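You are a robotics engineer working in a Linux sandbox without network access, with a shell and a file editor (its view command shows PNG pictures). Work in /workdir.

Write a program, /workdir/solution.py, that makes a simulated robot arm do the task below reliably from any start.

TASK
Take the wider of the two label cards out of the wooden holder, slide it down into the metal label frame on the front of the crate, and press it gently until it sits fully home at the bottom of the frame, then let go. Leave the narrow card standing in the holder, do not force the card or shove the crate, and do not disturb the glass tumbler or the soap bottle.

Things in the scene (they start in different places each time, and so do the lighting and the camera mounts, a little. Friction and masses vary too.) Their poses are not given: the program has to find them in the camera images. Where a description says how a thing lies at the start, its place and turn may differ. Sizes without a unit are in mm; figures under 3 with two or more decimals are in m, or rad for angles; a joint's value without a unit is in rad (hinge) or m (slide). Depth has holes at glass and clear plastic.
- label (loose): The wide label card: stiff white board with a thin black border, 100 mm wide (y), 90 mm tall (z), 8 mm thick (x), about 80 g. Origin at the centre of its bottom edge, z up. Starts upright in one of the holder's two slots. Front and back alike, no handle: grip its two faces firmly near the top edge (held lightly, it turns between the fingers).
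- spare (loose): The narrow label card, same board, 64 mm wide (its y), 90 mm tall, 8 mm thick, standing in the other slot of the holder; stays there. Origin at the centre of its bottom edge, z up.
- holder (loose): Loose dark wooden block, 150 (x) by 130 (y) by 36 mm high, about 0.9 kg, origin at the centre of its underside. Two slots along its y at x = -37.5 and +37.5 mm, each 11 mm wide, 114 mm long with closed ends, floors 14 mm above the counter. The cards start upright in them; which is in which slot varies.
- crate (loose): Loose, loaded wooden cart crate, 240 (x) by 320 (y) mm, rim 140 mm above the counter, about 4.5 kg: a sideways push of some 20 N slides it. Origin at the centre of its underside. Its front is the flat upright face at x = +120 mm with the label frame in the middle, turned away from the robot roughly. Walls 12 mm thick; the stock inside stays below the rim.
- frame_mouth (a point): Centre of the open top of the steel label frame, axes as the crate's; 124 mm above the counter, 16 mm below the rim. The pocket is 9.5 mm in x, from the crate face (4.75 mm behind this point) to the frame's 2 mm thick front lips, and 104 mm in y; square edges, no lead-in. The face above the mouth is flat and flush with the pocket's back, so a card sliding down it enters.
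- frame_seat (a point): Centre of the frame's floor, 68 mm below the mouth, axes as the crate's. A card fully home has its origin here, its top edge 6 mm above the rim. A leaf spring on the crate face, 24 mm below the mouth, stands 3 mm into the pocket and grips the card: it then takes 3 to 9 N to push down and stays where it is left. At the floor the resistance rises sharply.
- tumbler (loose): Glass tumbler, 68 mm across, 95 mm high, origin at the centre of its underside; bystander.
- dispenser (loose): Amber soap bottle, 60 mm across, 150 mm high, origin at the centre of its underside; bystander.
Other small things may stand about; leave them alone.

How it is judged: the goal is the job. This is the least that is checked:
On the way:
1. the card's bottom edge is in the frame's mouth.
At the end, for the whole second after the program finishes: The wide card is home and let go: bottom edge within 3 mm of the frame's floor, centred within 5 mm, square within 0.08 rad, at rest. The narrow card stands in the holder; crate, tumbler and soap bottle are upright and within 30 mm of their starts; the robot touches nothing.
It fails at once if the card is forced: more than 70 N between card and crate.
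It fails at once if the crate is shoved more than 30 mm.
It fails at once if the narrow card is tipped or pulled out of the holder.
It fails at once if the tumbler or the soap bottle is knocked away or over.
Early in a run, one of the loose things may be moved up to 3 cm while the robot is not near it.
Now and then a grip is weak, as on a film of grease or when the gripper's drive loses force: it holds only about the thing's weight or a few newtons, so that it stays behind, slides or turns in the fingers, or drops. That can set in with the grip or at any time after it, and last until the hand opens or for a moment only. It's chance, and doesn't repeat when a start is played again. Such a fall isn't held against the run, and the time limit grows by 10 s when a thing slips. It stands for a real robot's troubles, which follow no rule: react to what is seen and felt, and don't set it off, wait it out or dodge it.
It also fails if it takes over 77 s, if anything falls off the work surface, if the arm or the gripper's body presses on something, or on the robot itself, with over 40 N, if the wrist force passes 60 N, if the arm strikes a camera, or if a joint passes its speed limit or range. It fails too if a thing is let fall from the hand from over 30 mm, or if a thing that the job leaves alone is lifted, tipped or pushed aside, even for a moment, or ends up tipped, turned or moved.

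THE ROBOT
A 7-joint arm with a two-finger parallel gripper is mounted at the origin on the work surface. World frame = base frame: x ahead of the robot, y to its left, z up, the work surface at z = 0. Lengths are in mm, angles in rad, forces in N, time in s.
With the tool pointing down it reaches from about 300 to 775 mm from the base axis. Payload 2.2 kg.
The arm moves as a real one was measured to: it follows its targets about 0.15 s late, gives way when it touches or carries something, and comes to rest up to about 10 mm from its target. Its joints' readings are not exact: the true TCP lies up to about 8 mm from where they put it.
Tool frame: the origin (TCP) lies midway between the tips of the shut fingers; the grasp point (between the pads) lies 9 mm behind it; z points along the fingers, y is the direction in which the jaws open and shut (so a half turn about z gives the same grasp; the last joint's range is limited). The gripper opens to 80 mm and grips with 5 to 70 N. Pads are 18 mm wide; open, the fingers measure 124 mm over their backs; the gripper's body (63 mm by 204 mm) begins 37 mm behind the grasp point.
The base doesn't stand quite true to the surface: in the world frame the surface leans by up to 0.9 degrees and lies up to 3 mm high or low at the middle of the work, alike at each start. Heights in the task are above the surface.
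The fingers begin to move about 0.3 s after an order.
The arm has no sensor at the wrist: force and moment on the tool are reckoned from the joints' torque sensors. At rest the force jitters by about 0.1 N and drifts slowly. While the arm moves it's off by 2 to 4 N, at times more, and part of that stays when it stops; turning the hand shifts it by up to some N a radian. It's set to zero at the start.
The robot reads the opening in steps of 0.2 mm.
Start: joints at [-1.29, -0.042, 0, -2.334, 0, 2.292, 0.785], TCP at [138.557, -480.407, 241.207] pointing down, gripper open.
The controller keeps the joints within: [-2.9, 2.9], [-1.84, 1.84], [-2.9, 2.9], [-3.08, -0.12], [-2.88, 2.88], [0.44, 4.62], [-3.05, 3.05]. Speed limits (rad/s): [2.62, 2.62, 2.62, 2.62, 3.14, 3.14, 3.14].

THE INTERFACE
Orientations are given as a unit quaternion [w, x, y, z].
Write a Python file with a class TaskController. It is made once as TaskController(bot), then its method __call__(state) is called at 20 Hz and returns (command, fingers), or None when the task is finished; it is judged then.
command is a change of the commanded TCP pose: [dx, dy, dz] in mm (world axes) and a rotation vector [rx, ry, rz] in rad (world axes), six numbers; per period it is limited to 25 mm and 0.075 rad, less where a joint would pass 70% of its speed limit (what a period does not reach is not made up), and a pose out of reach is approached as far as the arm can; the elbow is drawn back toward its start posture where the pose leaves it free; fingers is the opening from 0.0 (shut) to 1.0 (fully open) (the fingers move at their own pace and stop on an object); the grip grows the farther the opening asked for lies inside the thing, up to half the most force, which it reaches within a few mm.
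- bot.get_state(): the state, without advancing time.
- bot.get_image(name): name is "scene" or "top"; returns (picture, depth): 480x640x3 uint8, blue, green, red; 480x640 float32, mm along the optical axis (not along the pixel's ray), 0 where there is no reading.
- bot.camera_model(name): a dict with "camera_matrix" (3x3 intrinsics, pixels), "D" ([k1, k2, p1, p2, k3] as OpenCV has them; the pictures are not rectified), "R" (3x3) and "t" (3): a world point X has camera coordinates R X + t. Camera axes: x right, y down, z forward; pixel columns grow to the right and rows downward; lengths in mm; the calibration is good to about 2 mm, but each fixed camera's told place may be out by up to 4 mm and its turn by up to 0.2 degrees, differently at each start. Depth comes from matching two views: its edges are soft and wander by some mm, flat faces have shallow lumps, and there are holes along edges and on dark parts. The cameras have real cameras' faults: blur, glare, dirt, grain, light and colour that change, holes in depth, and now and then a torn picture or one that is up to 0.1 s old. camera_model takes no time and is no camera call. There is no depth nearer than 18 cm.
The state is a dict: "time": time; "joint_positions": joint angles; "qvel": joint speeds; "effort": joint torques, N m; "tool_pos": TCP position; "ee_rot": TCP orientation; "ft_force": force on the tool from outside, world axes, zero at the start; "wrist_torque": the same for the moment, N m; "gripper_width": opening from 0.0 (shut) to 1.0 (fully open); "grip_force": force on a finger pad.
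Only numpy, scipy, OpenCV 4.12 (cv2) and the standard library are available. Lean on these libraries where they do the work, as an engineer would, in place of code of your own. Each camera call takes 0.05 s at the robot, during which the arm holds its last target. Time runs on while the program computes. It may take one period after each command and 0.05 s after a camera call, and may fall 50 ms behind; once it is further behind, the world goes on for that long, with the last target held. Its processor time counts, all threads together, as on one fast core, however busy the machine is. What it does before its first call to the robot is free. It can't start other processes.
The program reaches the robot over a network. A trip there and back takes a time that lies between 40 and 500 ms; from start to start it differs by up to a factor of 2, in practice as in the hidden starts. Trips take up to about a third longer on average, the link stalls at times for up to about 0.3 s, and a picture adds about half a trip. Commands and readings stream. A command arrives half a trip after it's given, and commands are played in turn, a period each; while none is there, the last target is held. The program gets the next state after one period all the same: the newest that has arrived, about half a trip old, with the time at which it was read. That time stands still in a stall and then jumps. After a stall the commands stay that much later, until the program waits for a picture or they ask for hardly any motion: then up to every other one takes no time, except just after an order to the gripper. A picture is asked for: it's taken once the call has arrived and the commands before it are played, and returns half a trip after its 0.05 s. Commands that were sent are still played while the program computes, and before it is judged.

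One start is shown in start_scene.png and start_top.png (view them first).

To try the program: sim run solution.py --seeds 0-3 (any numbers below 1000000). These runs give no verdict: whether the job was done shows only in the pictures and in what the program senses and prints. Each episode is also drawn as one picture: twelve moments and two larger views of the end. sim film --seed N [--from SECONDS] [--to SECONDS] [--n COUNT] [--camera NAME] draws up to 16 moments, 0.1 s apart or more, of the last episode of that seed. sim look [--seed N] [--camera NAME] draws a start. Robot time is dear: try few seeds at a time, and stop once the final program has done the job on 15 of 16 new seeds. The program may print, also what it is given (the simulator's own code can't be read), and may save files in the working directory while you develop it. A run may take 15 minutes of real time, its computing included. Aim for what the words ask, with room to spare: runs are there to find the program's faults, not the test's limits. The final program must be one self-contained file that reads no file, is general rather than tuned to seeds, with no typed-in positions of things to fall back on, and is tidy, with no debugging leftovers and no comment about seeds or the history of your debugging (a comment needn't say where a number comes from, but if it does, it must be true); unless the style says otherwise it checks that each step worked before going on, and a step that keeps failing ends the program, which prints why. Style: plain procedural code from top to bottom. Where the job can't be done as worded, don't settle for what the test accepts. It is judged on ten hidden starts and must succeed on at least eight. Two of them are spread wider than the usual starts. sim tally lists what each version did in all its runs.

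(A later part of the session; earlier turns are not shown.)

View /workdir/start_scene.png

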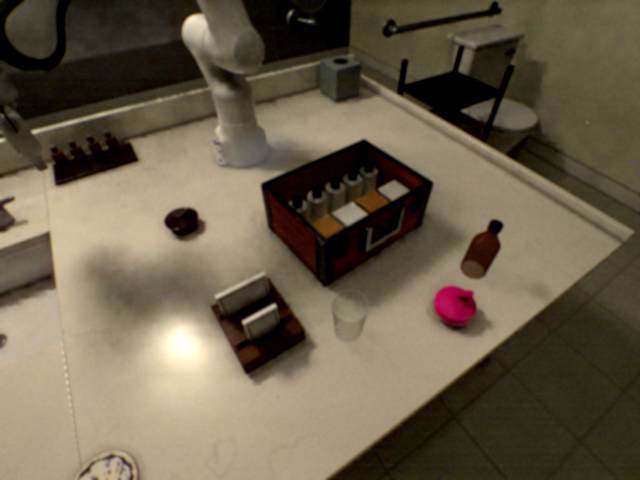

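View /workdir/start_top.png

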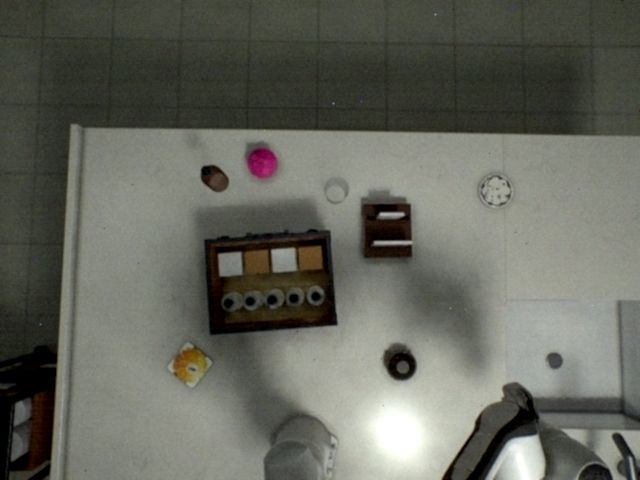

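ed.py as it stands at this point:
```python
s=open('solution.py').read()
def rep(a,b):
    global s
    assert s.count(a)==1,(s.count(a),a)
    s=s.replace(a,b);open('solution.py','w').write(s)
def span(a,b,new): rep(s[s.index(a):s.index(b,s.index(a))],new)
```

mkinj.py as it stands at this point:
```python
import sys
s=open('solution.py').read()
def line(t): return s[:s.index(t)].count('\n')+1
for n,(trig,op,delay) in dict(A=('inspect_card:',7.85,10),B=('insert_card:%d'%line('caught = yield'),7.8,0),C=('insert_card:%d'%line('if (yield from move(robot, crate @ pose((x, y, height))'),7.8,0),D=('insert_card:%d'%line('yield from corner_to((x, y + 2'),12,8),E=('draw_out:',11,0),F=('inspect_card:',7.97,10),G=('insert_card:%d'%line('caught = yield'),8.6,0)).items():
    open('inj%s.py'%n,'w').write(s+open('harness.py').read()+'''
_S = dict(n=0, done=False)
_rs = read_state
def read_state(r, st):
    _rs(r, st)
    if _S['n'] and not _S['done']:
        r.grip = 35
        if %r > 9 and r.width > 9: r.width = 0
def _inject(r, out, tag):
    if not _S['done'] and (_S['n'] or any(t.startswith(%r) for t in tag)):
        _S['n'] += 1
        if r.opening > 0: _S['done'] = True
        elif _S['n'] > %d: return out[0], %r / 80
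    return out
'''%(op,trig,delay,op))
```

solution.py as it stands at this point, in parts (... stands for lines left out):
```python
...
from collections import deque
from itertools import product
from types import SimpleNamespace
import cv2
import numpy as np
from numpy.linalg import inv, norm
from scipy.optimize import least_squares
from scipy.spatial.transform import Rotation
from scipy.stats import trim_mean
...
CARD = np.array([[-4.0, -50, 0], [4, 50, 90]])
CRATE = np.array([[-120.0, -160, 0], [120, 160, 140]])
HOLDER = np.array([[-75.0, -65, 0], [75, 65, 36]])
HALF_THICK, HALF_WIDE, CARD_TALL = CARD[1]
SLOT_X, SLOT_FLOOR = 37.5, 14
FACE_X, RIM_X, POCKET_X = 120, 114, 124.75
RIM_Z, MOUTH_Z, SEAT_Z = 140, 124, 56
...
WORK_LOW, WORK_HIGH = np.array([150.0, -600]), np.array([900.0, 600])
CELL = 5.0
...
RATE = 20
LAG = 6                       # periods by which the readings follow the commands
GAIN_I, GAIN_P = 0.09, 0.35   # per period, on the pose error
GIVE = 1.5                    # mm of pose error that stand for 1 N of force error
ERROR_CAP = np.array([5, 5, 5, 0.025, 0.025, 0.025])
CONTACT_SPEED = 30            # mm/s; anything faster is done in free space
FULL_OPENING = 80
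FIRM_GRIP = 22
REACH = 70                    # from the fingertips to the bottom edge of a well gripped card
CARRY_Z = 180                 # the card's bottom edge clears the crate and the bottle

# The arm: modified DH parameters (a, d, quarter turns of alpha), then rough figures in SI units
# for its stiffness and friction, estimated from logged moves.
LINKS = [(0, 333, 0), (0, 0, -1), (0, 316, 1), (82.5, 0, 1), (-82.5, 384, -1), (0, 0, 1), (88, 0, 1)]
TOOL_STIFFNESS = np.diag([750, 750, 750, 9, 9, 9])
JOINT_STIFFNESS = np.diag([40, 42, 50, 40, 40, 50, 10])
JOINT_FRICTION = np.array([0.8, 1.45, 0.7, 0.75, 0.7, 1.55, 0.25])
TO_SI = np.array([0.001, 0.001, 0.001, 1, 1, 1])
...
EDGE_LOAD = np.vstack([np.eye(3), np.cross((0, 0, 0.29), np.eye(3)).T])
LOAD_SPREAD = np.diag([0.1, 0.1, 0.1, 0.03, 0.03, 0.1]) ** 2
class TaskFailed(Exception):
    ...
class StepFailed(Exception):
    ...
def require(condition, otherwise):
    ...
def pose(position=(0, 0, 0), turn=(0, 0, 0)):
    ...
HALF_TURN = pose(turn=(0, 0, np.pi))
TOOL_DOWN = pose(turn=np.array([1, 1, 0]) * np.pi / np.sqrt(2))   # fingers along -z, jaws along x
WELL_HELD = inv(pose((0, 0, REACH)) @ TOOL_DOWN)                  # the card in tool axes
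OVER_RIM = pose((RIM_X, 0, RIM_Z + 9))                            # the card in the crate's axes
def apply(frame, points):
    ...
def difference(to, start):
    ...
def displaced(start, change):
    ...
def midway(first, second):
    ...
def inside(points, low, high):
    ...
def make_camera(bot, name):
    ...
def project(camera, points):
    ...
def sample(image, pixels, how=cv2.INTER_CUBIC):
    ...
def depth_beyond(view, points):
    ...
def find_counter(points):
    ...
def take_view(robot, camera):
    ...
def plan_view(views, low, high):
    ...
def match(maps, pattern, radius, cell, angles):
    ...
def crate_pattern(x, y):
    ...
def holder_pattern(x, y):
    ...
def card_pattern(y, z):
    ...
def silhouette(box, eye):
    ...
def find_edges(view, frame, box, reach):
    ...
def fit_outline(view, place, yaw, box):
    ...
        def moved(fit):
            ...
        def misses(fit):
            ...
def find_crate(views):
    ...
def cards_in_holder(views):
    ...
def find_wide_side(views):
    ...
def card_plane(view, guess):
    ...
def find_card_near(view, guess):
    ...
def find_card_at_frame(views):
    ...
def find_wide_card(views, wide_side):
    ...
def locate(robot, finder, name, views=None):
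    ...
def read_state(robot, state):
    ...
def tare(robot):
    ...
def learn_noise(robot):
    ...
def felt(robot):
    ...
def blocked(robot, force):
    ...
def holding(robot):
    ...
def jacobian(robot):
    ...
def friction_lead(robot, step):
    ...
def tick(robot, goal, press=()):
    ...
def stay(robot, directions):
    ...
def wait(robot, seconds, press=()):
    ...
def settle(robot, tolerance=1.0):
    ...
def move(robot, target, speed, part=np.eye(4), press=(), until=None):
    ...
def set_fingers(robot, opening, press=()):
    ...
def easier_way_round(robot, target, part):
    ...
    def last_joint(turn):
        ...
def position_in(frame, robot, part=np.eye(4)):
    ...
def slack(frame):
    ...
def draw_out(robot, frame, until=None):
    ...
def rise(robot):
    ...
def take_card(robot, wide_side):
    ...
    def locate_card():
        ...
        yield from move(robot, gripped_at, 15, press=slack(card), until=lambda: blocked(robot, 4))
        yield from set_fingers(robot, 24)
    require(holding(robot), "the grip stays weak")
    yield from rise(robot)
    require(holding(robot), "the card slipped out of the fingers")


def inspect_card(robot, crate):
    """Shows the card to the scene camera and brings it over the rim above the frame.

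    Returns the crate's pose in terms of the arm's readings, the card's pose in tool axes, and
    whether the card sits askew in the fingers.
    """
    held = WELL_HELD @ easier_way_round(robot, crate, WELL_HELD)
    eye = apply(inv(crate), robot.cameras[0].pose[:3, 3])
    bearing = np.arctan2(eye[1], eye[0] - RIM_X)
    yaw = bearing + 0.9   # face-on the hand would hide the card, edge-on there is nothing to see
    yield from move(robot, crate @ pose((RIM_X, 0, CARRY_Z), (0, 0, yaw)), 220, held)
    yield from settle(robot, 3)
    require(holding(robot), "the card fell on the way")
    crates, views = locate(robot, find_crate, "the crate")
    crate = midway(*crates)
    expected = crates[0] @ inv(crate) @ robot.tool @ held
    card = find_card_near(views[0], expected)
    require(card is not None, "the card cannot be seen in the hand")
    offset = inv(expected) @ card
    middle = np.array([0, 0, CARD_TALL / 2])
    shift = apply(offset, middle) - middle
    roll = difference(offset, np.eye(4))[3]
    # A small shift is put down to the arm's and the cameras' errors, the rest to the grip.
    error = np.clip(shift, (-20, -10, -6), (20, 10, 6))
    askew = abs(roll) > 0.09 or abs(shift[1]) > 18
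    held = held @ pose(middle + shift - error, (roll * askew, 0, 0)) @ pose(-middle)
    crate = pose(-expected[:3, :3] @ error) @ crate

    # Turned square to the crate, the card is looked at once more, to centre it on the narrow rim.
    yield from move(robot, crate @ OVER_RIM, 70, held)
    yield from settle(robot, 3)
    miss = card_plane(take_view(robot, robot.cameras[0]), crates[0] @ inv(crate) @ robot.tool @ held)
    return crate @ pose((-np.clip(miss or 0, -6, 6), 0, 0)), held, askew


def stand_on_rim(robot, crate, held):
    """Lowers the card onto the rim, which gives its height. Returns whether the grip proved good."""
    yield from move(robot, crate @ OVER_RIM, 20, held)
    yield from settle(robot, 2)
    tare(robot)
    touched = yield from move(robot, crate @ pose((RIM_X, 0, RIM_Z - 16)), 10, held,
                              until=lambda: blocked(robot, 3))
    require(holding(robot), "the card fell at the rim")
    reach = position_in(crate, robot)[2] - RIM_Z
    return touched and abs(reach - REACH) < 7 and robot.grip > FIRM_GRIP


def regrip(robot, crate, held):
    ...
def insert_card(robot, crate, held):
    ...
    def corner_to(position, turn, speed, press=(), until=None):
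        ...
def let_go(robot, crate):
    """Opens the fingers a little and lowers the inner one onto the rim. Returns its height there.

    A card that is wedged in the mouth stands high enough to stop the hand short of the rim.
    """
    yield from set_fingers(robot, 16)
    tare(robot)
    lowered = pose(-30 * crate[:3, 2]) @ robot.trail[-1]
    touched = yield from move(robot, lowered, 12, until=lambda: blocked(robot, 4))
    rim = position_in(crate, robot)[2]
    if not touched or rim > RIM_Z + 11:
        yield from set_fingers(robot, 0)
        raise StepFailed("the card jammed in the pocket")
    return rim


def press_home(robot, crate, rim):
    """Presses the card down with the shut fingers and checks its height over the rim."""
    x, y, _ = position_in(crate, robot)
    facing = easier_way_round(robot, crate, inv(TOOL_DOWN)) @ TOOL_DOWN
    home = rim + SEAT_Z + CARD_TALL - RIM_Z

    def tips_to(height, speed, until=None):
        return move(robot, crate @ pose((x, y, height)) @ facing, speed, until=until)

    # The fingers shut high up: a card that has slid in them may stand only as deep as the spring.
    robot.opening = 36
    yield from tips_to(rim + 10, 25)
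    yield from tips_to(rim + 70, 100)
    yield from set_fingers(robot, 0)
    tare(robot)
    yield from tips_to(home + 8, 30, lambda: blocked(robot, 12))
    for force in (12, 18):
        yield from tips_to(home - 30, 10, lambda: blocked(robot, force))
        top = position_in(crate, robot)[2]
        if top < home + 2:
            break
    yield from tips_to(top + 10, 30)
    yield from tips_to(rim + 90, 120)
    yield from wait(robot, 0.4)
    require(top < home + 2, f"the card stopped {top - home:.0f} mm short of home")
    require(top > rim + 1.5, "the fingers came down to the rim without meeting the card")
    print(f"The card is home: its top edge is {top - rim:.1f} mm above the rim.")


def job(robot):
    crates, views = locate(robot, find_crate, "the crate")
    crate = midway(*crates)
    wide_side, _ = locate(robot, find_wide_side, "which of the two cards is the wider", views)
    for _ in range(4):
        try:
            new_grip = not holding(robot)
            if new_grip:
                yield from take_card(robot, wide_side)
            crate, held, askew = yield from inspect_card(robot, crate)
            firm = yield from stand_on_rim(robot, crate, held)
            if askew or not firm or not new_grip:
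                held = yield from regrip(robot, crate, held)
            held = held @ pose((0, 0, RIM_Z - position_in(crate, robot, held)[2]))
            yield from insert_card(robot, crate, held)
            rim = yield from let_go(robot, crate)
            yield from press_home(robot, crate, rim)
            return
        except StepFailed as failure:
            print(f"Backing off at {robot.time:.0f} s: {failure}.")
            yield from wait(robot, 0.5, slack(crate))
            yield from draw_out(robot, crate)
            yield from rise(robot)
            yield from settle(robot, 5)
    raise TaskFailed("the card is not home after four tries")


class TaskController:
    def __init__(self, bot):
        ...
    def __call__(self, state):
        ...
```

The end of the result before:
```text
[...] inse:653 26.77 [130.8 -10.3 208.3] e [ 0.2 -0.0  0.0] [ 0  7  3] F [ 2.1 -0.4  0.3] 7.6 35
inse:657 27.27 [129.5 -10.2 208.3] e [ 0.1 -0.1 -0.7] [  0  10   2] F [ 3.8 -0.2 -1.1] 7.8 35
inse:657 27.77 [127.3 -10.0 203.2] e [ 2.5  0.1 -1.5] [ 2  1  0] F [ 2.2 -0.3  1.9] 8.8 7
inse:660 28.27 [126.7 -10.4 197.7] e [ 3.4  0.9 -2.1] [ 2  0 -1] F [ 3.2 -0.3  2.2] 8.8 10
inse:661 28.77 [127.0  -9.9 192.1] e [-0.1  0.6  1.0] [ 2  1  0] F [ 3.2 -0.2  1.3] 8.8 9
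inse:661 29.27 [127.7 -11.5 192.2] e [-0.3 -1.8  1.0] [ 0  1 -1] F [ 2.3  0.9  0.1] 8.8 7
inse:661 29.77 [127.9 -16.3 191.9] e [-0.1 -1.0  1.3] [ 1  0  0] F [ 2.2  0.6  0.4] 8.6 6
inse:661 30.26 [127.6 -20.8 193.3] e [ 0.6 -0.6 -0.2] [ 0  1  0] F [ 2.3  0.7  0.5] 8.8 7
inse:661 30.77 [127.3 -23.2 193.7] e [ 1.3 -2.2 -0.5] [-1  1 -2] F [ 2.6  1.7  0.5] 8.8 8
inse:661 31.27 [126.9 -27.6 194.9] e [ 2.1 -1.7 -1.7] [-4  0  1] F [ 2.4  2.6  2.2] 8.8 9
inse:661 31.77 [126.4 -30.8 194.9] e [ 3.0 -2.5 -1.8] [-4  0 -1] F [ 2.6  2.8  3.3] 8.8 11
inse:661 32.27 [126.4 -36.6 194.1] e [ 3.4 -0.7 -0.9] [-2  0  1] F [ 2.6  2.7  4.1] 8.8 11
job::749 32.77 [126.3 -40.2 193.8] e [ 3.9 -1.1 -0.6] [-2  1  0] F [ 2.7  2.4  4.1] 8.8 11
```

```bash
cd /workdir; python3 - <<'E'
from ed import *
rep("(-20, -10, -6), (20, 10, 6)","(-20, -10, 0), (20, 10, 0)")
rep("# A small shift is","# A small level shift is")
rep('''    yield from set_fingers(robot, 16)
    tare(robot)
''','''    yield from set_fingers(robot, 16)
''')
rep("lowered, 12, until=lambda: blocked(robot, 4)","lowered, 14, until=lambda: blocked(robot, PRESS)")
rep("pose(-30 * crate","pose(-45 * crate")
rep("blocked(robot, 12))","blocked(robot, PRESS))")
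rep("for force in (12, 18)","for force in (PRESS, 1.5 * PRESS)")
rep("FIRM_GRIP = 22\n","FIRM_GRIP = 22\nPRESS = 12                    # a little more than the frame's spring can resist\n")
rep("def inspect_card(robot, crate)","def inspect_card(robot, first_seen)")
rep('''    Returns the crate's pose in terms of the arm's readings, the card's pose in tool axes, and
    whether the card sits askew in the fingers.
    """
''','''    first_seen is the crate's pose in each camera at the start. Returns its pose now, in terms of
    the arm's readings, the card's pose in tool axes, and whether the card sits askew.
    """
    crate = midway(*first_seen)
''')
rep('''    crates, views = locate(robot, find_crate, "the crate")
    crate = midway(*crates)
    expected = crates[0] @''','''    # The crate may have been moved. Only the scene camera has a good view of it past the arm.
    (in_scene, _), views = locate(robot, find_crate, "the crate")
    crate = in_scene @ inv(first_seen[0]) @ crate
    expected = in_scene @''')
rep("crates[0] @ inv(crate) @ robot.tool @ held)","in_scene @ inv(crate) @ robot.tool @ held)")
rep("inspect_card(robot, crate)","inspect_card(robot, crates)")
rep("abs(reach - REACH) < 7","abs(reach - REACH) < 9")
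m=open('mkinj.py').read().replace("r.width > 9: r.width = 0","r.width > 9 or st['grip_force'] < .05 and r.tool[2,3]>225: r.width = 0")
open('mkinj.py','w').write(m)
E
python3 mkinj.py; sim run injG.py --seeds 18-19; cat -n solution.py | sed -n '1,100p;330,790p'
```

```text
seed 18: ran (40.93 s, 4.33 s of it while the program computed)
  peaks (forces smoothed over 0.04 s; joint_speed as a share of its limit): {'wrist_N': 5.27, 'joint_speed': 0.29}
  printed:
     crate [411.94 236.22 -14.78] [-2.93 -0.4   0.05] card [ 610.82 -364.8   -71.88] card [ 611.25 -366.58  -73.11] crate [412.14 236.03 -15.  ] [-3.09 -0.11  0.05] seen [-4.94 -4.    2.    0.  ]
    Backing off at 31 s: the card did not meet the pocket's wall.
     crate [412.28 236.06 -15.05] [-3.18 -0.35  0.33] crate [412.51 235.94 -14.84] [-3.41 -0.21  0.1 ] crate [412.55 235.81 -14.81] [-3.48 -0.06  0.12]Gave up: cannot see the wide card standing upright.
    moved holder, crate: [-0.81  0.88  0.  ] [ 0.6  -0.32 -0.  ]
    stand@22(114.2 -0.3 208.8) job@22(114.2 -0.4 140.8) inser@26(120.4 -40.5 132.3)
    log run25_410 end 34.1
seed 19: ran (55.19 s, 2.22 s of it while the program computed)
  peaks (forces smoothed over 0.04 s; joint_speed as a share of its limit): {'wrist_N': 24.32, 'joint_speed': 0.27}
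  printed:
     crate [508.17 176.72 -11.88] [3.84 4.47 0.31] card [ 530.71 -362.87   96.78] card [ 527.6  -363.17   97.32]The grip is weak: setting the card back and gripping again.
    The grip is weak: setting the card back and gripping again.
     crate [508.21 176.67 -11.88] [3.68 4.78 0.31] seen [-5.91  5.    0.    0.  ]
    The card is home: its top edge is 8.0 mm above the rim.
    moved holder, crate: [ 0.76  1.18 -0.  ] [-0.16 -2.19 -0.01]
    stand@29(113.8 0.4 211.0) job@29(113.7 0.4 141.0) inser@33(120.8 -40.9 132.2) inser@37(116.0 -59.8 118.5) inser@40(117.7 -9.6 109.7) let_g@45(121.3 -9.4 146.0) press@45(121.3 -9.4 146.0) press@50(121.6 -5.1 154.7) press@51(121.5 -5.0 154.0)
    log run26_510 end 51.8
seed 18 drawn, picture: /workdir/pics/film_36_18.png
seed 19 drawn, picture: /workdir/pics/film_36_19.png
2 run
     1	"""Move the wide label card from its holder into the label frame on the crate.
     2	
     3	The cameras place things to a few mm, which is coarser than the frame's pocket, so the card goes
     4	in by feel: it finds the rim, the crate's face and, with one corner dipped into the mouth, the
     5	pocket's side wall. The rim stops the fingers before the card is home, so they let go and press
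     6	it the rest of the way from above.
     7	
     8	Lengths are in mm, angles in rad, forces in N; poses are 4x4 matrices. Whatever moves the arm is
     9	a generator that yields one command per control period.
    10	"""
    11	from collections import deque
    12	from itertools import product
    13	from types import SimpleNamespace
    14	
    15	import cv2
    16	import numpy as np
    17	from numpy.linalg import inv, norm
    18	from scipy.optimize import least_squares
    19	from scipy.spatial.transform import Rotation
    20	from scipy.stats import trim_mean
    21	
    22	# The things, as boxes [low corner, high corner] and places in their own axes.
    23	CARD = np.array([[-4.0, -50, 0], [4, 50, 90]])
    24	CRATE = np.array([[-120.0, -160, 0], [120, 160, 140]])
    25	HOLDER = np.array([[-75.0, -65, 0], [75, 65, 36]])
    26	HALF_THICK, HALF_WIDE, CARD_TALL = CARD[1]
    27	SLOT_X, SLOT_FLOOR = 37.5, 14
    28	FACE_X, RIM_X, POCKET_X = 120, 114, 124.75
    29	RIM_Z, MOUTH_Z, SEAT_Z = 140, 124, 56
    30	
    31	# Seeing: the part of the counter that is searched, and the cell size of its plan view.
    32	WORK_LOW, WORK_HIGH = np.array([150.0, -600]), np.array([900.0, 600])
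    33	CELL = 5.0
    34	
    35	# Moving.
    36	RATE = 20
    37	LAG = 6                       # periods by which the readings follow the commands
    38	GAIN_I, GAIN_P = 0.09, 0.35   # per period, on the pose error
    39	GIVE = 1.5                    # mm of pose error that stand for 1 N of force error
    40	ERROR_CAP = np.array([5, 5, 5, 0.025, 0.025, 0.025])
    41	CONTACT_SPEED = 30            # mm/s; anything faster is done in free space
    42	FULL_OPENING = 80
    43	FIRM_GRIP = 22
    44	PRESS = 12                    # a little more than the frame's spring can resist
    45	REACH = 70                    # from the fingertips to the bottom edge of a well gripped card
    46	CARRY_Z = 180                 # the card's bottom edge clears the crate and the bottle
    47	
    48	# The arm: modified DH parameters (a, d, quarter turns of alpha), then rough figures in SI units
    49	# for its stiffness and friction, estimated from logged moves.
    50	LINKS = [(0, 333, 0), (0, 0, -1), (0, 316, 1), (82.5, 0, 1), (-82.5, 384, -1), (0, 0, 1), (88, 0, 1)]
    51	TOOL_STIFFNESS = np.diag([750, 750, 750, 9, 9, 9])
    52	JOINT_STIFFNESS = np.diag([40, 42, 50, 40, 40, 50, 10])
    53	JOINT_FRICTION = np.array([0.8, 1.45, 0.7, 0.75, 0.7, 1.55, 0.25])
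    54	TO_SI = np.array([0.001, 0.001, 0.001, 1, 1, 1])
    55	
    56	# The wrist's force and moment, in tool axes, per N on the card's bottom edge 0.29 m below it,
    57	# and how far they may differ from that because the card touches somewhere else.
    58	EDGE_LOAD = np.vstack([np.eye(3), np.cross((0, 0, 0.29), np.eye(3)).T])
    59	LOAD_SPREAD = np.diag([0.1, 0.1, 0.1, 0.03, 0.03, 0.1]) ** 2
    60	
    61	
    62	class TaskFailed(Exception):
    63	    """The job cannot be finished; the message says why."""
    64	
    65	
    66	class StepFailed(Exception):
    67	    """A step did not work, but can be tried again."""
    68	
    69	
    70	def require(condition, otherwise):
    71	    if not condition:
    72	        raise StepFailed(otherwise)
    73	
    74	
    75	# ---------------------------------------------------------------- poses
    76	
    77	def pose(position=(0, 0, 0), turn=(0, 0, 0)):
    78	    result = np.eye(4)
    79	    result[:3, :3] = Rotation.from_rotvec(turn).as_matrix()
    80	    result[:3, 3] = position
    81	    return result
    82	
    83	
    84	HALF_TURN = pose(turn=(0, 0, np.pi))
    85	TOOL_DOWN = pose(turn=np.array([1, 1, 0]) * np.pi / np.sqrt(2))   # fingers along -z, jaws along x
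    86	WELL_HELD = inv(pose((0, 0, REACH)) @ TOOL_DOWN)                  # the card in tool axes
    87	OVER_RIM = pose((RIM_X, 0, RIM_Z + 9))                            # the card in the crate's axes
    88	
    89	
    90	def apply(frame, points):
    91	    return points @ frame[:3, :3].T + frame[:3, 3]
    92	
    93	
    94	def difference(to, start):
    95	    """The shift and rotation vector, in world axes, that take one pose to another."""
    96	    turn = Rotation.from_matrix(to[:3, :3] @ start[:3, :3].T).as_rotvec()
    97	    return np.r_[to[:3, 3] - start[:3, 3], turn]
    98	
    99	
   100	def displaced(start, change):
   330	    if crates is None:
   331	        return None
   332	    crate = midway(*crates)
   333	    points = apply(inv(crate), np.vstack([view.points for view in views]))
   334	    card = inside(points, (RIM_X - 10, -25, RIM_Z + 15), (POCKET_X + 12, 25, RIM_Z + CARD_TALL + 5))
   335	    if len(card) < 30:
   336	        return None
   337	    return crate @ pose((np.median(card[:, 0]), 0, np.percentile(card[:, 2], 95) - CARD_TALL))
   338	
   339	
   340	def find_wide_card(views, wide_side):
   341	    """The pose of the wide card, in its slot or else at the frame, or None."""
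   342	    for card, _ in cards_in_holder(views):
   343	        if card[:3, 0] @ wide_side > 0.7:
   344	            return card
   345	    return find_card_at_frame(views)
   346	
   347	
   348	def locate(robot, finder, name, views=None):
   349	    """Looks until finder finds its thing; returns that and the views, the scene camera's first."""
   350	    for _ in range(3):
   351	        views = views or [take_view(robot, camera) for camera in robot.cameras]
   352	        found = finder(views)
   353	        if found is not None:
   354	            return found, views
   355	        views = None
   356	    raise TaskFailed(f"cannot see {name}")
   357	
   358	
   359	# ---------------------------------------------------------------- feeling and moving
   360	
   361	def read_state(robot, state):
   362	    robot.stale = 0 if state["time"] > robot.time else robot.stale + 1
   363	    robot.time = state["time"]
   364	    turn = Rotation.from_quat(np.roll(state["ee_rot"], -1)).as_rotvec()
   365	    robot.tool = pose(state["tool_pos"], turn)
   366	    robot.width = state["gripper_width"] * FULL_OPENING
   367	    robot.joints.append(np.array(state["joint_positions"]))
   368	    robot.grip = state["grip_force"]
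   369	    if not robot.stale:
   370	        robot.loads.append(np.array([state["ft_force"], state["wrist_torque"]]))
   371	        robot.heights.append(robot.tool[2, 3])
   372	
   373	
   374	def tare(robot):
   375	    robot.no_load = np.mean(robot.loads, axis=0)
   376	
   377	
   378	def learn_noise(robot):
   379	    """Notes how the errors of the force and moment readings go together while nothing is touched."""
   380	    change = ((robot.loads[-1] - robot.loads[0]) @ robot.tool[:3, :3]).ravel()
   381	    robot.noise.append(np.outer(change, change) / 2)
   382	
   383	
   384	def felt(robot):
   385	    """The force on the card. Its level part is fitted to force and moment, weighted by their noise."""
   386	    load, axes = robot.loads[-1] - robot.no_load, robot.tool[:3, :3]
   387	    weighted = EDGE_LOAD.T @ inv(np.mean(robot.noise, axis=0) + LOAD_SPREAD)
   388	    force = axes @ np.linalg.solve(weighted @ EDGE_LOAD, weighted @ (load @ axes).ravel())
   389	    return np.r_[force[:2], load[0, 2]]
   390	
   391	
   392	def blocked(robot, force):
   393	    """Whether something has stopped the hand on its way down."""
   394	    halted = robot.heights[0] - robot.heights[-1] < 0.6
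   395	    return felt(robot)[2] > (force if halted else force + 5)
   396	
   397	
   398	def holding(robot):
   399	    return robot.opening == 0 and HALF_THICK < robot.width < 3 * HALF_THICK
   400	
   401	
   402	def jacobian(robot):
   403	    """The tool's motion per turn of each joint, in SI units."""
   404	    frame, columns = np.eye(4), []
   405	    for (a, d, twist), angle in zip(LINKS, robot.joints[-1]):
   406	        frame = frame @ pose((a, 0, 0), (twist * np.pi / 2, 0, 0)) @ pose((0, 0, d), (0, 0, angle))
   407	        axis = frame[:3, 2]
   408	        columns.append(np.r_[np.cross(axis, robot.tool[:3, 3] - frame[:3, 3]), axis] * TO_SI)
   409	    return np.array(columns).T
   410	
   411	
   412	def friction_lead(robot, step):
   413	    """The extra command that takes up the friction of the joints which a step reverses."""
   414	    jac = jacobian(robot)
   415	    drift = robot.joints[-1] - robot.joints[0]   # only the elbow's own motion is kept from this
   416	    turns = drift + np.linalg.pinv(jac) @ (step * TO_SI - jac @ drift)
   417	    before, robot.drag = robot.drag, np.clip(robot.drag + turns / 0.0008, -1, 1)
   418	    stiffness = jac.T @ TOOL_STIFFNESS @ jac + JOINT_STIFFNESS
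   419	    return jac @ np.linalg.solve(stiffness, JOINT_FRICTION * (robot.drag - before)) / TO_SI
   420	
   421	
   422	def tick(robot, goal, press=()):
   423	    """One period along a path. Feedback makes up for the arm's sag.
   424	
   425	    press lists (direction, force): there the force on the card is held in place of the position.
   426	    """
   427	    error = difference(robot.trail[0], robot.tool)
   428	    if norm(difference(goal, robot.trail[0]) / ERROR_CAP) > 5:
   429	        error[:] = 0   # at speed the error is mostly lag
   430	    for direction, force in press:
   431	        error[:3] += direction * ((felt(robot) @ direction - force) * GIVE - error[:3] @ direction)
   432	    error = np.clip(error, -ERROR_CAP, ERROR_CAP)
   433	    step = difference(goal, robot.trail[-1])
   434	    trim = GAIN_I * error * (not robot.stale)
   435	    command = step + trim + GAIN_P * (error - robot.error) + friction_lead(robot, step + trim / 4)
   436	    robot.error = error
   437	    robot.trail.append(goal)
   438	    yield command, robot.opening / FULL_OPENING
   439	
   440	
   441	def stay(robot, directions):
   442	    """Takes the place the hand has reached along some directions as its goal."""
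   443	    shift = sum((d * (d @ difference(robot.tool, robot.trail[-1])[:3]) for d in directions), np.zeros(3))
   444	    robot.trail.extend([pose(shift) @ goal for goal in robot.trail])
   445	
   446	
   447	def wait(robot, seconds, press=()):
   448	    for _ in range(round(seconds * RATE)):
   449	        yield from tick(robot, robot.trail[-1], press)
   450	    stay(robot, [direction for direction, _ in press])
   451	
   452	
   453	def settle(robot, tolerance=1.0):
   454	    """Waits, for 1.5 s at most, until the hand stays near its goal."""
   455	    calm = 0
   456	    for _ in range(round(1.5 * RATE)):
   457	        yield from tick(robot, robot.trail[-1])
   458	        error = difference(robot.trail[-1], robot.tool)
   459	        calm = calm + 1 if max(norm(error[:3]), 120 * norm(error[3:])) < tolerance else 0
   460	        if calm == 3:
   461	            return
   462	
   463	
   464	def move(robot, target, speed, part=np.eye(4), press=(), until=None):
   465	    """Moves a part, given in tool axes, straight to a pose. Returns whether until() stopped it."""
   466	    start = robot.trail[-1] @ part
   467	    change = difference(target, start)
   468	    seconds = max(norm(change[:3]) / speed, norm(change[3:]) / min(speed / 100, 1.0), 0.2)
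   469	    shares = np.linspace(0, 1, round(seconds * RATE) + 1)[1:]
   470	    if speed > CONTACT_SPEED:
   471	        shares = shares ** 2 * (3 - 2 * shares)
   472	    for share in shares:
   473	        yield from tick(robot, displaced(start, share * change) @ inv(part), press)
   474	        if speed > CONTACT_SPEED:
   475	            learn_noise(robot)
   476	        while until and robot.stale > 1:   # no groping on while the link is stalled
   477	            yield from tick(robot, robot.trail[-1], press)
   478	        if until and until():
   479	            robot.trail.extend([robot.trail[-1]] * LAG)
   480	            stay(robot, np.eye(3))
   481	            return True
   482	    return False
   483	
   484	
   485	def set_fingers(robot, opening, press=()):
   486	    seconds = 0.55 + abs(opening - robot.width) / 100
   487	    robot.opening = opening
   488	    yield from wait(robot, seconds, press)
   489	
   490	
   491	def easier_way_round(robot, target, part):
   492	    """No turn or a half turn of target, whichever leaves the last joint farther from its limits."""
   493	    def last_joint(turn):
   494	        tool = target @ turn @ inv(part)
   495	        swing = np.arctan2(tool[1, 3], tool[0, 3]) - np.arctan2(robot.tool[1, 3], robot.tool[0, 3])
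   496	        return abs(robot.joints[-1][6] + swing - difference(tool, robot.tool)[5])
   497	
   498	    return min((np.eye(4), HALF_TURN), key=last_joint)
   499	
   500	
   501	def position_in(frame, robot, part=np.eye(4)):
   502	    return (inv(frame) @ robot.tool @ part)[:3, 3]
   503	
   504	
   505	def slack(frame):
< truncated 40 characters >any level force."""
   507	    return [(frame[:3, 0], 0), (frame[:3, 1], 0)]
   508	
   509	
   510	def draw_out(robot, frame, until=None):
   511	    """Draws the card up out of whatever guides it, giving way sideways."""
   512	    yield from move(robot, pose(32 * frame[:3, 2]) @ robot.trail[-1], 30, press=slack(frame), until=until)
   513	    stay(robot, frame[:3, :2].T)
   514	
   515	
   516	def rise(robot):
   517	    """Goes straight up to carrying height."""
   518	    goal = robot.trail[-1]
   519	    yield from move(robot, pose((0, 0, CARRY_Z + REACH - goal[2, 3])) @ goal, 160)
   520	
   521	
   522	# ---------------------------------------------------------------- the steps of the job
   523	
   524	def take_card(robot, wide_side):
   525	    """Grips the wide card where it stands and lifts it."""
   526	    def locate_card():
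   527	        return locate(robot, lambda views: find_wide_card(views, wide_side),
   528	                      "the wide card standing upright")[0]
   529	
   530	    robot.opening = 44
   531	    card = locate_card()
   532	    card = card @ easier_way_round(robot, card, WELL_HELD)
   533	    yield from move(robot, card @ pose((0, 0, 120)), 250, WELL_HELD)
   534	    yield from settle(robot, 6)
   535	    # The holder may have been moved meanwhile. If not, the first, unobstructed view is the better.
   536	    again = locate_card()
   537	    again = again @ HALF_TURN if again[:3, 0] @ card[:3, 0] < 0 else again
   538	    if (abs(difference(inv(card) @ again, np.eye(4))) > (5, 9, 5, 0.1, 0.1, 0.1)).any():
   539	        card = again
   540	    yield from move(robot, card @ pose((0, 0, 38)), 120, WELL_HELD)
   541	    yield from settle(robot, 4)
   542	    tare(robot)
   543	    if (yield from move(robot, card, 30, WELL_HELD, until=lambda: blocked(robot, 4))):
   544	        # Stopped low down, the hand's body has met the crate's rim; a shallow grip will do for now.
   545	        require(position_in(card, robot, WELL_HELD)[2] < 15, "the fingers landed on something")
   546	        yield from move(robot, pose((0, 0, 1.5)) @ robot.trail[-1], 10)
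   547	    for _ in range(3):
   548	        yield from settle(robot, 1.5)
   549	        tare(robot)
   550	        # The last mm close slowly, so that the hand centres on the card and leaves the holder be.
   551	        yield from set_fingers(robot, 11)
   552	        for opening in np.linspace(10.5, 6, 10):
   553	            robot.opening = opening
   554	            yield from wait(robot, 0.1, slack(card))
   555	        yield from set_fingers(robot, 0, slack(card))
   556	        yield from wait(robot, 0.2, slack(card))
   557	        require(holding(robot), "the fingers missed the card")
   558	        gripped_at = robot.tool
   559	        yield from draw_out(robot, card, until=lambda: robot.grip < FIRM_GRIP)
   560	        require(holding(robot), "the card slipped out of the fingers")
   561	        if robot.grip >= FIRM_GRIP:
   562	            break
   563	        print("The grip is weak: setting the card back and gripping again.")
   564	        yield from move(robot, gripped_at, 15, press=slack(card), until=lambda: blocked(robot, 4))
   565	        yield from set_fingers(robot, 24)
   566	    require(holding(robot), "the grip stays weak")
   567	    yield from rise(robot)
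   568	    require(holding(robot), "the card slipped out of the fingers")
   569	
   570	
   571	def inspect_card(robot, first_seen):
   572	    """Shows the card to the scene camera and brings it over the rim above the frame.
   573	
   574	    first_seen is the crate's pose in each camera at the start. Returns its pose now, in terms of
   575	    the arm's readings, the card's pose in tool axes, and whether the card sits askew.
   576	    """
   577	    crate = midway(*first_seen)
   578	    held = WELL_HELD @ easier_way_round(robot, crate, WELL_HELD)
   579	    eye = apply(inv(crate), robot.cameras[0].pose[:3, 3])
   580	    bearing = np.arctan2(eye[1], eye[0] - RIM_X)
   581	    yaw = bearing + 0.9   # face-on the hand would hide the card, edge-on there is nothing to see
   582	    yield from move(robot, crate @ pose((RIM_X, 0, CARRY_Z), (0, 0, yaw)), 220, held)
   583	    yield from settle(robot, 3)
   584	    require(holding(robot), "the card fell on the way")
   585	    # The crate may have been moved. Only the scene camera has a good view of it past the arm.
   586	    (in_scene, _), views = locate(robot, find_crate, "the crate")
   587	    crate = in_scene @ inv(first_seen[0]) @ crate
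   588	    expected = in_scene @ inv(crate) @ robot.tool @ held
   589	    card = find_card_near(views[0], expected)
   590	    require(card is not None, "the card cannot be seen in the hand")
   591	    offset = inv(expected) @ card
   592	    middle = np.array([0, 0, CARD_TALL / 2])
   593	    shift = apply(offset, middle) - middle
   594	    roll = difference(offset, np.eye(4))[3]
   595	    # A small level shift is put down to the arm's and the cameras' errors, the rest to the grip.
   596	    error = np.clip(shift, (-20, -10, 0), (20, 10, 0))
   597	    askew = abs(roll) > 0.09 or abs(shift[1]) > 18
   598	    held = held @ pose(middle + shift - error, (roll * askew, 0, 0)) @ pose(-middle)
   599	    crate = pose(-expected[:3, :3] @ error) @ crate
   600	
   601	    # Turned square to the crate, the card is looked at once more, to centre it on the narrow rim.
   602	    yield from move(robot, crate @ OVER_RIM, 70, held)
   603	    yield from settle(robot, 3)
   604	    miss = card_plane(take_view(robot, robot.cameras[0]), in_scene @ inv(crate) @ robot.tool @ held)
   605	    return crate @ pose((-np.clip(miss or 0, -6, 6), 0, 0)), held, askew
   606	
   607	
   608	def stand_on_rim(robot, crate, held):
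   609	    """Lowers the card onto the rim, which gives its height. Returns whether the grip proved good."""
   610	    yield from move(robot, crate @ OVER_RIM, 20, held)
   611	    yield from settle(robot, 2)
   612	    tare(robot)
   613	    touched = yield from move(robot, crate @ pose((RIM_X, 0, RIM_Z - 16)), 10, held,
   614	                              until=lambda: blocked(robot, 3))
   615	    require(holding(robot), "the card fell at the rim")
   616	    reach = position_in(crate, robot)[2] - RIM_Z
   617	    return touched and abs(reach - REACH) < 9 and robot.grip > FIRM_GRIP
   618	
   619	
   620	def regrip(robot, crate, held):
   621	    """Takes a fresh, square grip on the card while it stands on the rim between the fingers."""
   622	    print("The grip is in doubt: gripping again on the rim.")
   623	    y = position_in(crate, robot, held)[1]
   624	    square = WELL_HELD @ easier_way_round(robot, crate, WELL_HELD)
   625	    yield from set_fingers(robot, 18)
   626	    yield from move(robot, crate @ pose((RIM_X, y, RIM_Z)), 25, square)
   627	    yield from settle(robot, 1.5)
   628	    yield from set_fingers(robot, 0)
   629	    require(holding(robot), "the card was lost while gripping it anew")
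   630	    return square
   631	
   632	
   633	def insert_card(robot, crate, held):
   634	    """Feels the card's way from the rim into the pocket and slides it in past the spring."""
   635	    corner = held @ pose((0, -HALF_WIDE, 0))
   636	    out, across = crate[:3, 0], crate[:3, 1]
   637	    down_face, along_face, in_angle = [(out, 3.5)], [(out, 3.0)], [(out, 2.5), (across, 2.5)]
   638	    # The card dips one corner and leans out, so that its bottom edge is what meets the face.
   639	    # A slight twist brings the corner that is about to enter nearest to the face.
   640	    first_in, second_in = (0.14, 0.04, -0.012), (0.14, 0.035, 0.012)
   641	
   642	    def corner_to(position, turn, speed, press=(), until=None):
   643	        require(robot.grip >= FIRM_GRIP, "the grip has gone weak")
   644	        return move(robot, crate @ pose(position, turn), speed, corner, press, until)
   645	
   646	    # Over the rim's edge and back against the face, with the corner well inside the mouth's width.
   647	    y = 9 - HALF_WIDE
   648	    yield from corner_to((RIM_X + 3, y, RIM_Z + 12), first_in, 25)
   649	    yield from corner_to((POCKET_X + 9, y, RIM_Z + 8), first_in, 30)
   650	    yield from corner_to((POCKET_X + 9, y, MOUTH_Z + 8), first_in, 25)
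   651	    yield from settle(robot, 2)
   652	    tare(robot)
   653	    found = yield from corner_to((POCKET_X - 15, y, MOUTH_Z + 8), first_in, 9,
   654	                                 until=lambda: felt(robot) @ out > 1.8)
   655	    require(found, "the card did not meet the crate's face")
   656	    yield from wait(robot, 0.3, along_face)
   657	    x = position_in(crate, robot, corner)[0]
   658	
   659	    # The corner goes down into the mouth, then sideways to the pocket's wall.
   660	    caught = yield from corner_to((x, y, MOUTH_Z - 7), first_in, 12, down_face,
   661	                                  lambda: blocked(robot, 6))
   662	    require(not caught, "the card's first corner caught on the frame")
   663	    yield from wait(robot, 0.3, down_face)
   664	    found = yield from corner_to((x, y - 32, MOUTH_Z - 7), first_in, 8, along_face,
   665	                                 lambda: felt(robot) @ across > 1.8 + 0.5 * abs(felt(robot) @ out))
   666	    require(found, "the card did not meet the pocket's wall")
   667	    y = position_in(crate, robot, corner)[1]
   668	
   669	    # Down along that wall until the other corner is in too.
   670	    yield from corner_to((x, y, MOUTH_Z - 7), second_in, 8, in_angle)
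   671	    yield from wait(robot, 0.3, in_angle)
   672	    yield from corner_to((x, y + 2, MOUTH_Z - 22), second_in, 10, in_angle, lambda: blocked(robot, 8))
   673	    yield from wait(robot, 0.3, in_angle)
   674	    x, y, z = position_in(crate, robot, held)
   675	    require(z < MOUTH_Z - 10, "the card's second corner caught on the frame")
   676	
   677	    # Square up, and push on until the fingertips are near the rim.
   678	    for height, speed in ((MOUTH_Z - 19, 12), (RIM_Z + 14 - REACH, 20)):
   679	        if (yield from move(robot, crate @ pose((x, y, height)), speed, held, slack(crate),
   680	                            lambda: blocked(robot, 15))):
   681	            break
   682	    yield from wait(robot, 0.4, slack(crate))
   683	    stay(robot, np.eye(3))
   684	    require(holding(robot), "the card slipped out of the fingers at the frame")
   685	
   686	
   687	def let_go(robot, crate):
   688	    """Opens the fingers a little and lowers the inner one onto the rim. Returns its height there.
   689	
   690	    A card that is wedged in the mouth stands high enough to stop the hand short of the rim.
   691	    """
   692	    yield from set_fingers(robot, 16)
   693	    lowered = pose(-45 * crate[:3, 2]) @ robot.trail[-1]
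   694	    touched = yield from move(robot, lowered, 14, until=lambda: blocked(robot, PRESS))
   695	    rim = position_in(crate, robot)[2]
   696	    if not touched or rim > RIM_Z + 11:
   697	        yield from set_fingers(robot, 0)
   698	        raise StepFailed("the card jammed in the pocket")
   699	    return rim
   700	
   701	
   702	def press_home(robot, crate, rim):
   703	    """Presses the card down with the shut fingers and checks its height over the rim."""
   704	    x, y, _ = position_in(crate, robot)
   705	    facing = easier_way_round(robot, crate, inv(TOOL_DOWN)) @ TOOL_DOWN
   706	    home = rim + SEAT_Z + CARD_TALL - RIM_Z
   707	
   708	    def tips_to(height, speed, until=None):
   709	        return move(robot, crate @ pose((x, y, height)) @ facing, speed, until=until)
   710	
   711	    # The fingers shut high up: a card that has slid in them may stand only as deep as the spring.
   712	    robot.opening = 36
   713	    yield from tips_to(rim + 10, 25)
   714	    yield from tips_to(rim + 70, 100)
   715	    yield from set_fingers(robot, 0)
   716	    tare(robot)
   717	    yield from tips_to(home + 8, 30, lambda: blocked(robot, PRESS))
   718	    for force in (PRESS, 1.5 * PRESS):
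   719	        yield from tips_to(home - 30, 10, lambda: blocked(robot, force))
   720	        top = position_in(crate, robot)[2]
   721	        if top < home + 2:
   722	            break
   723	    yield from tips_to(top + 10, 30)
   724	    yield from tips_to(rim + 90, 120)
   725	    yield from wait(robot, 0.4)
   726	    require(top < home + 2, f"the card stopped {top - home:.0f} mm short of home")
   727	    require(top > rim + 1.5, "the fingers came down to the rim without meeting the card")
   728	    print(f"The card is home: its top edge is {top - rim:.1f} mm above the rim.")
   729	
   730	
   731	def job(robot):
   732	    crates, views = locate(robot, find_crate, "the crate")
   733	    crate = midway(*crates)
   734	    wide_side, _ = locate(robot, find_wide_side, "which of the two cards is the wider", views)
   735	    for _ in range(4):
   736	        try:
   737	            new_grip = not holding(robot)
   738	            if new_grip:
   739	                yield from take_card(robot, wide_side)
   740	            crate, held, askew = yield from inspect_card(robot, crates)
   741	            firm = yield from stand_on_rim(robot, crate, held)
   742	            if askew or not firm or not new_grip:
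   743	                held = yield from regrip(robot, crate, held)
   744	            held = held @ pose((0, 0, RIM_Z - position_in(crate, robot, held)[2]))
   745	            yield from insert_card(robot, crate, held)
   746	            rim = yield from let_go(robot, crate)
   747	            yield from press_home(robot, crate, rim)
   748	            return
   749	        except StepFailed as failure:
   750	            print(f"Backing off at {robot.time:.0f} s: {failure}.")
   751	            yield from wait(robot, 0.5, slack(crate))
   752	            yield from draw_out(robot, crate)
   753	            yield from rise(robot)
   754	            yield from settle(robot, 5)
   755	    raise TaskFailed("the card is not home after four tries")
   756	
   757	
   758	class TaskController:
   759	    def __init__(self, bot):
   760	        cv2.setNumThreads(1)
   761	        self.robot = SimpleNamespace(
   762	            bot=bot, cameras=[make_camera(bot, name) for name in ("scene", "top")],
   763	            time=-np.inf, stale=0, opening=FULL_OPENING, error=np.zeros(6), drag=np.zeros(7),
   764	            no_load=np.zeros((2, 3)), noise=[LOAD_SPREAD],
   765	            joints=deque(maxlen=2), loads=deque(maxlen=4), heights=deque(maxlen=4))
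   766	        read_state(self.robot, bot.get_state())
   767	        self.robot.trail = deque([self.robot.tool] * LAG, maxlen=LAG)   # the latest goals
   768	        self.steps = job(self.robot)
   769	
   770	    def __call__(self, state):
   771	        read_state(self.robot, state)
   772	        try:
   773	            return next(self.steps, None)
   774	        except TaskFailed as failure:
   775	            print(f"Gave up: {failure}.")
   776	            return None
```

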